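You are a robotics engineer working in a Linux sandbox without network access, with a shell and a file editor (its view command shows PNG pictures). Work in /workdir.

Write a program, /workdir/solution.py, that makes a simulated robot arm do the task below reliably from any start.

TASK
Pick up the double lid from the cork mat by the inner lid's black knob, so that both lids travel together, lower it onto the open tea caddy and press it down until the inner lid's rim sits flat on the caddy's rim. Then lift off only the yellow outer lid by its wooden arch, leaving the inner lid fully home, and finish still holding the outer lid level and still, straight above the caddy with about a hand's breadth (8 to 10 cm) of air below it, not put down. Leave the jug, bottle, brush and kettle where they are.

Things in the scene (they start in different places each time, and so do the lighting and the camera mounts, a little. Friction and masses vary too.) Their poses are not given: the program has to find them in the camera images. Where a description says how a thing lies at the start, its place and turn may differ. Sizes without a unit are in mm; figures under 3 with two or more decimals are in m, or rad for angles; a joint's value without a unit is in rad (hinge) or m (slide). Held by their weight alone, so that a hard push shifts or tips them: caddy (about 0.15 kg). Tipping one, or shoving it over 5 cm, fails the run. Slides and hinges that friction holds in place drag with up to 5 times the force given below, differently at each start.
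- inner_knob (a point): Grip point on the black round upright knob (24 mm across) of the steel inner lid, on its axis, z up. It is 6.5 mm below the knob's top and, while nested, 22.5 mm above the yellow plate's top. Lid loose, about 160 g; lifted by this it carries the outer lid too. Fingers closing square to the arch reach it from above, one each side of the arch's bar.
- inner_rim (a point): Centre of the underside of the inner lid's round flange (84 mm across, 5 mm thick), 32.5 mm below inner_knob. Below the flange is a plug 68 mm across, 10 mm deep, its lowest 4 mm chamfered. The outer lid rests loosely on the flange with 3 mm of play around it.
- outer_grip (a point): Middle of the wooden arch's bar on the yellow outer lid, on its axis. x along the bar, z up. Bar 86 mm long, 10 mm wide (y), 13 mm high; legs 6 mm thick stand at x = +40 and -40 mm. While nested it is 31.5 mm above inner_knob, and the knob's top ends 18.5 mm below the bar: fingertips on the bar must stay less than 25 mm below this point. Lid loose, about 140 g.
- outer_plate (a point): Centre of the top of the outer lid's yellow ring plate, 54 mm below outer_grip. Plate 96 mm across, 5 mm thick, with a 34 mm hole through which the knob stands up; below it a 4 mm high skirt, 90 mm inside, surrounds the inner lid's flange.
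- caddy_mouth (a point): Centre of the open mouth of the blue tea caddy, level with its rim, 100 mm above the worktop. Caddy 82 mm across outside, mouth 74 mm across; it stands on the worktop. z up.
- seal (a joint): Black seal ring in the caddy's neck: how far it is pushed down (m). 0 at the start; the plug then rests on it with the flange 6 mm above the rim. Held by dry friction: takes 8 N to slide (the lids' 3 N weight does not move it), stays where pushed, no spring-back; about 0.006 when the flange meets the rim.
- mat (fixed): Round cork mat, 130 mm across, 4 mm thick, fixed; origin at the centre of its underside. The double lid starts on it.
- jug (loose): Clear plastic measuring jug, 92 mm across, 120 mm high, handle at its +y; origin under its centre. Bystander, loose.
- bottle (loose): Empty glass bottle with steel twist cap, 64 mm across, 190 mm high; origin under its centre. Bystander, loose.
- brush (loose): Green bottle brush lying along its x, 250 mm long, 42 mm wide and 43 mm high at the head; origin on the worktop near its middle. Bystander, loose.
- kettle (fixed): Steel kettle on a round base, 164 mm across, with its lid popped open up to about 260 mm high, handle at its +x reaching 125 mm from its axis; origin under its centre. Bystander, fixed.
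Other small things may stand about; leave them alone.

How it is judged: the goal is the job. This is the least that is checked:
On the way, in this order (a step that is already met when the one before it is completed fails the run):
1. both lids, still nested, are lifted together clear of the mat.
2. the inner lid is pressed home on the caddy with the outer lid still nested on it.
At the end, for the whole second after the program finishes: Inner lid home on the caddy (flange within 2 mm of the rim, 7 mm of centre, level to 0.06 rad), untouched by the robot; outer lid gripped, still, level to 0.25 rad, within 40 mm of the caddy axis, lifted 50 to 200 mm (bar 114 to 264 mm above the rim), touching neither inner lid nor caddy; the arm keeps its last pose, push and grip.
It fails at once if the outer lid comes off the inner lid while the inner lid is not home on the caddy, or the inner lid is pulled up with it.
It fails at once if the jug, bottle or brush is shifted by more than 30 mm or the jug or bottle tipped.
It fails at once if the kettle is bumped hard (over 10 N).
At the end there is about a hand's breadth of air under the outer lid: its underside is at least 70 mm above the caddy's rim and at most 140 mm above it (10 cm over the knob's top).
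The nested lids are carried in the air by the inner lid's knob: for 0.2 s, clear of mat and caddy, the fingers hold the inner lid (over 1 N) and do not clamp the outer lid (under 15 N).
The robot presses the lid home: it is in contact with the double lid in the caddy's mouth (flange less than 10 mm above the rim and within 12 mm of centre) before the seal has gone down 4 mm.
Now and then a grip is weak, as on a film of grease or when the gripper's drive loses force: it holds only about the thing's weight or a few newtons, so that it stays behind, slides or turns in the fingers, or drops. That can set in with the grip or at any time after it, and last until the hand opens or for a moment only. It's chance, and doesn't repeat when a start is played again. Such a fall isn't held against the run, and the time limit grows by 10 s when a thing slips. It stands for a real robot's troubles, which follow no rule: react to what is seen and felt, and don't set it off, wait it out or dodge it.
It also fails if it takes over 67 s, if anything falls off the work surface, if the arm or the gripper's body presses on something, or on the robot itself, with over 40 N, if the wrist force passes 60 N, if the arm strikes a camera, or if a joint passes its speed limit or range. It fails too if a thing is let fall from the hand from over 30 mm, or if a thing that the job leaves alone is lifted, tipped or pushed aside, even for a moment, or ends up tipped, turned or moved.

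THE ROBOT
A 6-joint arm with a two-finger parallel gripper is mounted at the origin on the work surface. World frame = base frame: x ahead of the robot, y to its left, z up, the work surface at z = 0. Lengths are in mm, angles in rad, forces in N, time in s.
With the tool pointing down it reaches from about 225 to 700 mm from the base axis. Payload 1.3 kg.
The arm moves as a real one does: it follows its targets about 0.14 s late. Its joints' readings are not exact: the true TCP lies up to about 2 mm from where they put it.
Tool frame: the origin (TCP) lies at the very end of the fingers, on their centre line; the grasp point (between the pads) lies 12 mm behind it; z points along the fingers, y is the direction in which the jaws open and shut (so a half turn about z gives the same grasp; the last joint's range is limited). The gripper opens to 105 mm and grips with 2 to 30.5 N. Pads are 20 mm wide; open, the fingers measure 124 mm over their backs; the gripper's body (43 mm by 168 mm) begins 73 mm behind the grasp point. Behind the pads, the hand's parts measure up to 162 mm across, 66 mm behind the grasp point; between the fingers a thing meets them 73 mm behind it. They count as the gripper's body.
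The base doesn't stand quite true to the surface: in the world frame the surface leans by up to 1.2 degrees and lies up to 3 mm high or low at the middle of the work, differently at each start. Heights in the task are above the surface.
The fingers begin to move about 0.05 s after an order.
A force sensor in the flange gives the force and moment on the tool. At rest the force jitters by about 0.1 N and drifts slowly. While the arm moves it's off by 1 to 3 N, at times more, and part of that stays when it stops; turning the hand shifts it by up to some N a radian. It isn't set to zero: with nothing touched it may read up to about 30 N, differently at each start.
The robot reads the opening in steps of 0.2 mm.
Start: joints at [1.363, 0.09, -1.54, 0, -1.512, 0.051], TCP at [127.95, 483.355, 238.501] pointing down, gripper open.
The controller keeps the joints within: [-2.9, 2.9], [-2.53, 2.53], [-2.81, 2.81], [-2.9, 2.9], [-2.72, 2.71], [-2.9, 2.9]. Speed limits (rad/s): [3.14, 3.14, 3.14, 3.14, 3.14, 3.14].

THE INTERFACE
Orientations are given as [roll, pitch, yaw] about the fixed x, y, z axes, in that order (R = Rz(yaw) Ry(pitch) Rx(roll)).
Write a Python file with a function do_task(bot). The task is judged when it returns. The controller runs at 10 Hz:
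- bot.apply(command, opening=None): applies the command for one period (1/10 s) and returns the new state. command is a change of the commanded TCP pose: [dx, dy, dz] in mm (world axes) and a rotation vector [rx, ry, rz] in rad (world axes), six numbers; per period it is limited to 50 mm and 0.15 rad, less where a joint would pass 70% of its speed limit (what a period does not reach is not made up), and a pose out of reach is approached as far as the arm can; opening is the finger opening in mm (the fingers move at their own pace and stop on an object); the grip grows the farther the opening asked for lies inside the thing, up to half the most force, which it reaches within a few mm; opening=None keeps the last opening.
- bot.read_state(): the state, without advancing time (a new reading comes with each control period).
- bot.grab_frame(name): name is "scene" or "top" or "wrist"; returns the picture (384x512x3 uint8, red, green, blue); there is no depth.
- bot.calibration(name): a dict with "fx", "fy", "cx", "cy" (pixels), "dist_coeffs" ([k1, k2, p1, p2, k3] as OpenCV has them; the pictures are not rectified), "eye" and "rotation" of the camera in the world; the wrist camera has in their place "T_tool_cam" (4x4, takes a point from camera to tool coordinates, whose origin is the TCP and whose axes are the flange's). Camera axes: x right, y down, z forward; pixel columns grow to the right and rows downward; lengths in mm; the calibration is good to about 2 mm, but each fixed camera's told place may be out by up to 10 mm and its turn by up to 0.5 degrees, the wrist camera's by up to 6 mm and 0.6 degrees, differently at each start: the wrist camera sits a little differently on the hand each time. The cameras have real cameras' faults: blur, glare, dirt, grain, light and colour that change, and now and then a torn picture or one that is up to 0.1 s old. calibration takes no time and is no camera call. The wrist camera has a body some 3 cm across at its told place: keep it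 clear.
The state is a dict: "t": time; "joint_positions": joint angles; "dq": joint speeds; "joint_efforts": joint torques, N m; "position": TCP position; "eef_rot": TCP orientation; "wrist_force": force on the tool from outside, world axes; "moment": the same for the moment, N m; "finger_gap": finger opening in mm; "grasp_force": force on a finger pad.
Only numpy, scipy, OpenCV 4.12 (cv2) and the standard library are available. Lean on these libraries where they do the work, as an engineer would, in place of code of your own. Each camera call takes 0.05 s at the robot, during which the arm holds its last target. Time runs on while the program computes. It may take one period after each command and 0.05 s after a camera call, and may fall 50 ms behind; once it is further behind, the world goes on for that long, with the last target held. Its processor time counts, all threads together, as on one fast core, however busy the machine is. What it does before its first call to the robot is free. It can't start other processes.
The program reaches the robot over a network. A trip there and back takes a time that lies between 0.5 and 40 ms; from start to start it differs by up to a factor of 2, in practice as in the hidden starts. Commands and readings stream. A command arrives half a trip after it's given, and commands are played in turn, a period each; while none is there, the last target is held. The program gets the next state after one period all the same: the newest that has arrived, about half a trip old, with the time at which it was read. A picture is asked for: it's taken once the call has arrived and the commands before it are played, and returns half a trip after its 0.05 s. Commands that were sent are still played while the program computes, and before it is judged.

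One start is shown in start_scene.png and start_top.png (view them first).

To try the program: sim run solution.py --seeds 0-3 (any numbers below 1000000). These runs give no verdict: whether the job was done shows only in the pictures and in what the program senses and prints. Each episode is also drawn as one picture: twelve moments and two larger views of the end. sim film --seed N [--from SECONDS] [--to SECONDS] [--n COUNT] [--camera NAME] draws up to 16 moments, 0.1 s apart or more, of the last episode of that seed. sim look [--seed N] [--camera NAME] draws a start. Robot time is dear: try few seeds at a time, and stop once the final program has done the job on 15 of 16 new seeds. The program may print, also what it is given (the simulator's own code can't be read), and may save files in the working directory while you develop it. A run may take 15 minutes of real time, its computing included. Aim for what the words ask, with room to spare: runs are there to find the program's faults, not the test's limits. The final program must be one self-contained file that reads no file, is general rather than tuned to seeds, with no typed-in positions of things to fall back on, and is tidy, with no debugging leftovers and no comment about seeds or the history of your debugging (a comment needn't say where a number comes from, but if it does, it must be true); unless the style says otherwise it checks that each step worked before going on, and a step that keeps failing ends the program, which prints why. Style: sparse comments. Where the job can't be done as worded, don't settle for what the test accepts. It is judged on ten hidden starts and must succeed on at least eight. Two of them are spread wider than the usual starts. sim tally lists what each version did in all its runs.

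View /workdir/start_scene.png

View /workdir/start_top.png

```bash
cd /workdir; ls -la; sim --help; sim run --help; sim look --help; sim film --help; python3 -c "import matplotlib" ; nproc
```

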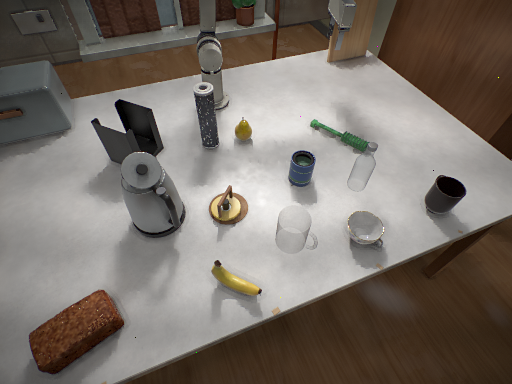

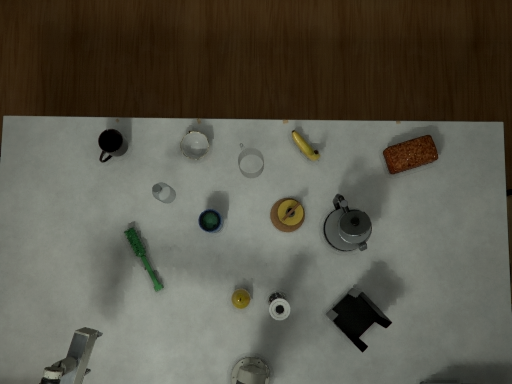

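```text
total 476
drwxr-xr-x  3 agent agent   4096 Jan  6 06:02 .
drwxr-xr-x 23 root  root    4096 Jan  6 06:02 ..
drwxr-xr-x  2 agent agent   4096 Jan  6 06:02 pics
-rw-r--r--  1 agent agent 256558 Jan  1  1970 start_scene.png
-rw-r--r--  1 agent agent 215521 Jan  1  1970 start_top.png
usage: sim [-h] {run,look,film,tally} ...

positional arguments:
  {run,look,film,tally}

options:
  -h, --help            show this help message and exit
usage: sim run [-h] [--seeds SEEDS] [--film] program

positional arguments:
  program

options:
  -h, --help     show this help message and exit
  --seeds SEEDS
  --film
usage: sim look [-h] [--seed SEED] [--camera CAMERA]

options:
  -h, --help       show this help message and exit
  --seed SEED
  --camera CAMERA
usage: sim film [-h] [--seed SEED] [--from START] [--to STOP] [--n N]
                [--camera CAMERA]

options:
  -h, --help       show this help message and exit
  --seed SEED
  --from START
  --to STOP
  --n N
  --camera CAMERA
4
Traceback (most recent call last):
  File "<string>", line 1, in <module>
    import matplotlib
ModuleNotFoundError: No module named 'matplotlib'
```

```bash
cd /workdir; for s in 0 1 2 3 4 5 6 7 8 9 10 11; do sim look --seed $s --camera top; done; sim look --seed 0 --camera wrist; sim look --seed 1;  ls pics; sim tally
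```

```text
picture: /workdir/pics/look_1.png
picture: /workdir/pics/look_2.png
picture: /workdir/pics/look_3.png
picture: /workdir/pics/look_4.png
picture: /workdir/pics/look_5.png
picture: /workdir/pics/look_6.png
picture: /workdir/pics/look_7.png
picture: /workdir/pics/look_8.png
picture: /workdir/pics/look_9.png
picture: /workdir/pics/look_10.png
picture: /workdir/pics/look_11.png
picture: /workdir/pics/look_12.png
picture: /workdir/pics/look_13.png
picture: /workdir/pics/look_14.png
look_1.png
look_10.png
look_11.png
look_12.png
look_13.png
look_14.png
look_2.png
look_3.png
look_4.png
look_5.png
look_6.png
look_7.png
look_8.png
look_9.png
no runs yet
```

```bash
cd /workdir; python3 -c "
import cv2,numpy as np
im=[cv2.imread(f'pics/look_{i}.png') for i in range(1,15)]
print([i.shape for i in im])
cv2.imwrite('m.png',np.vstack([np.hstack(im[3*r:3*r+3]) for r in range(4)]))
"
```

View /workdir/m.png

View /workdir/pics/look_13.png

```text
[(384, 512, 3), (384, 512, 3), (384, 512, 3), (384, 512, 3), (384, 512, 3), (384, 512, 3), (384, 512, 3), (384, 512, 3), (384, 512, 3), (384, 512, 3), (384, 512, 3), (384, 512, 3), (384, 512, 3), (384, 512, 3)]
```

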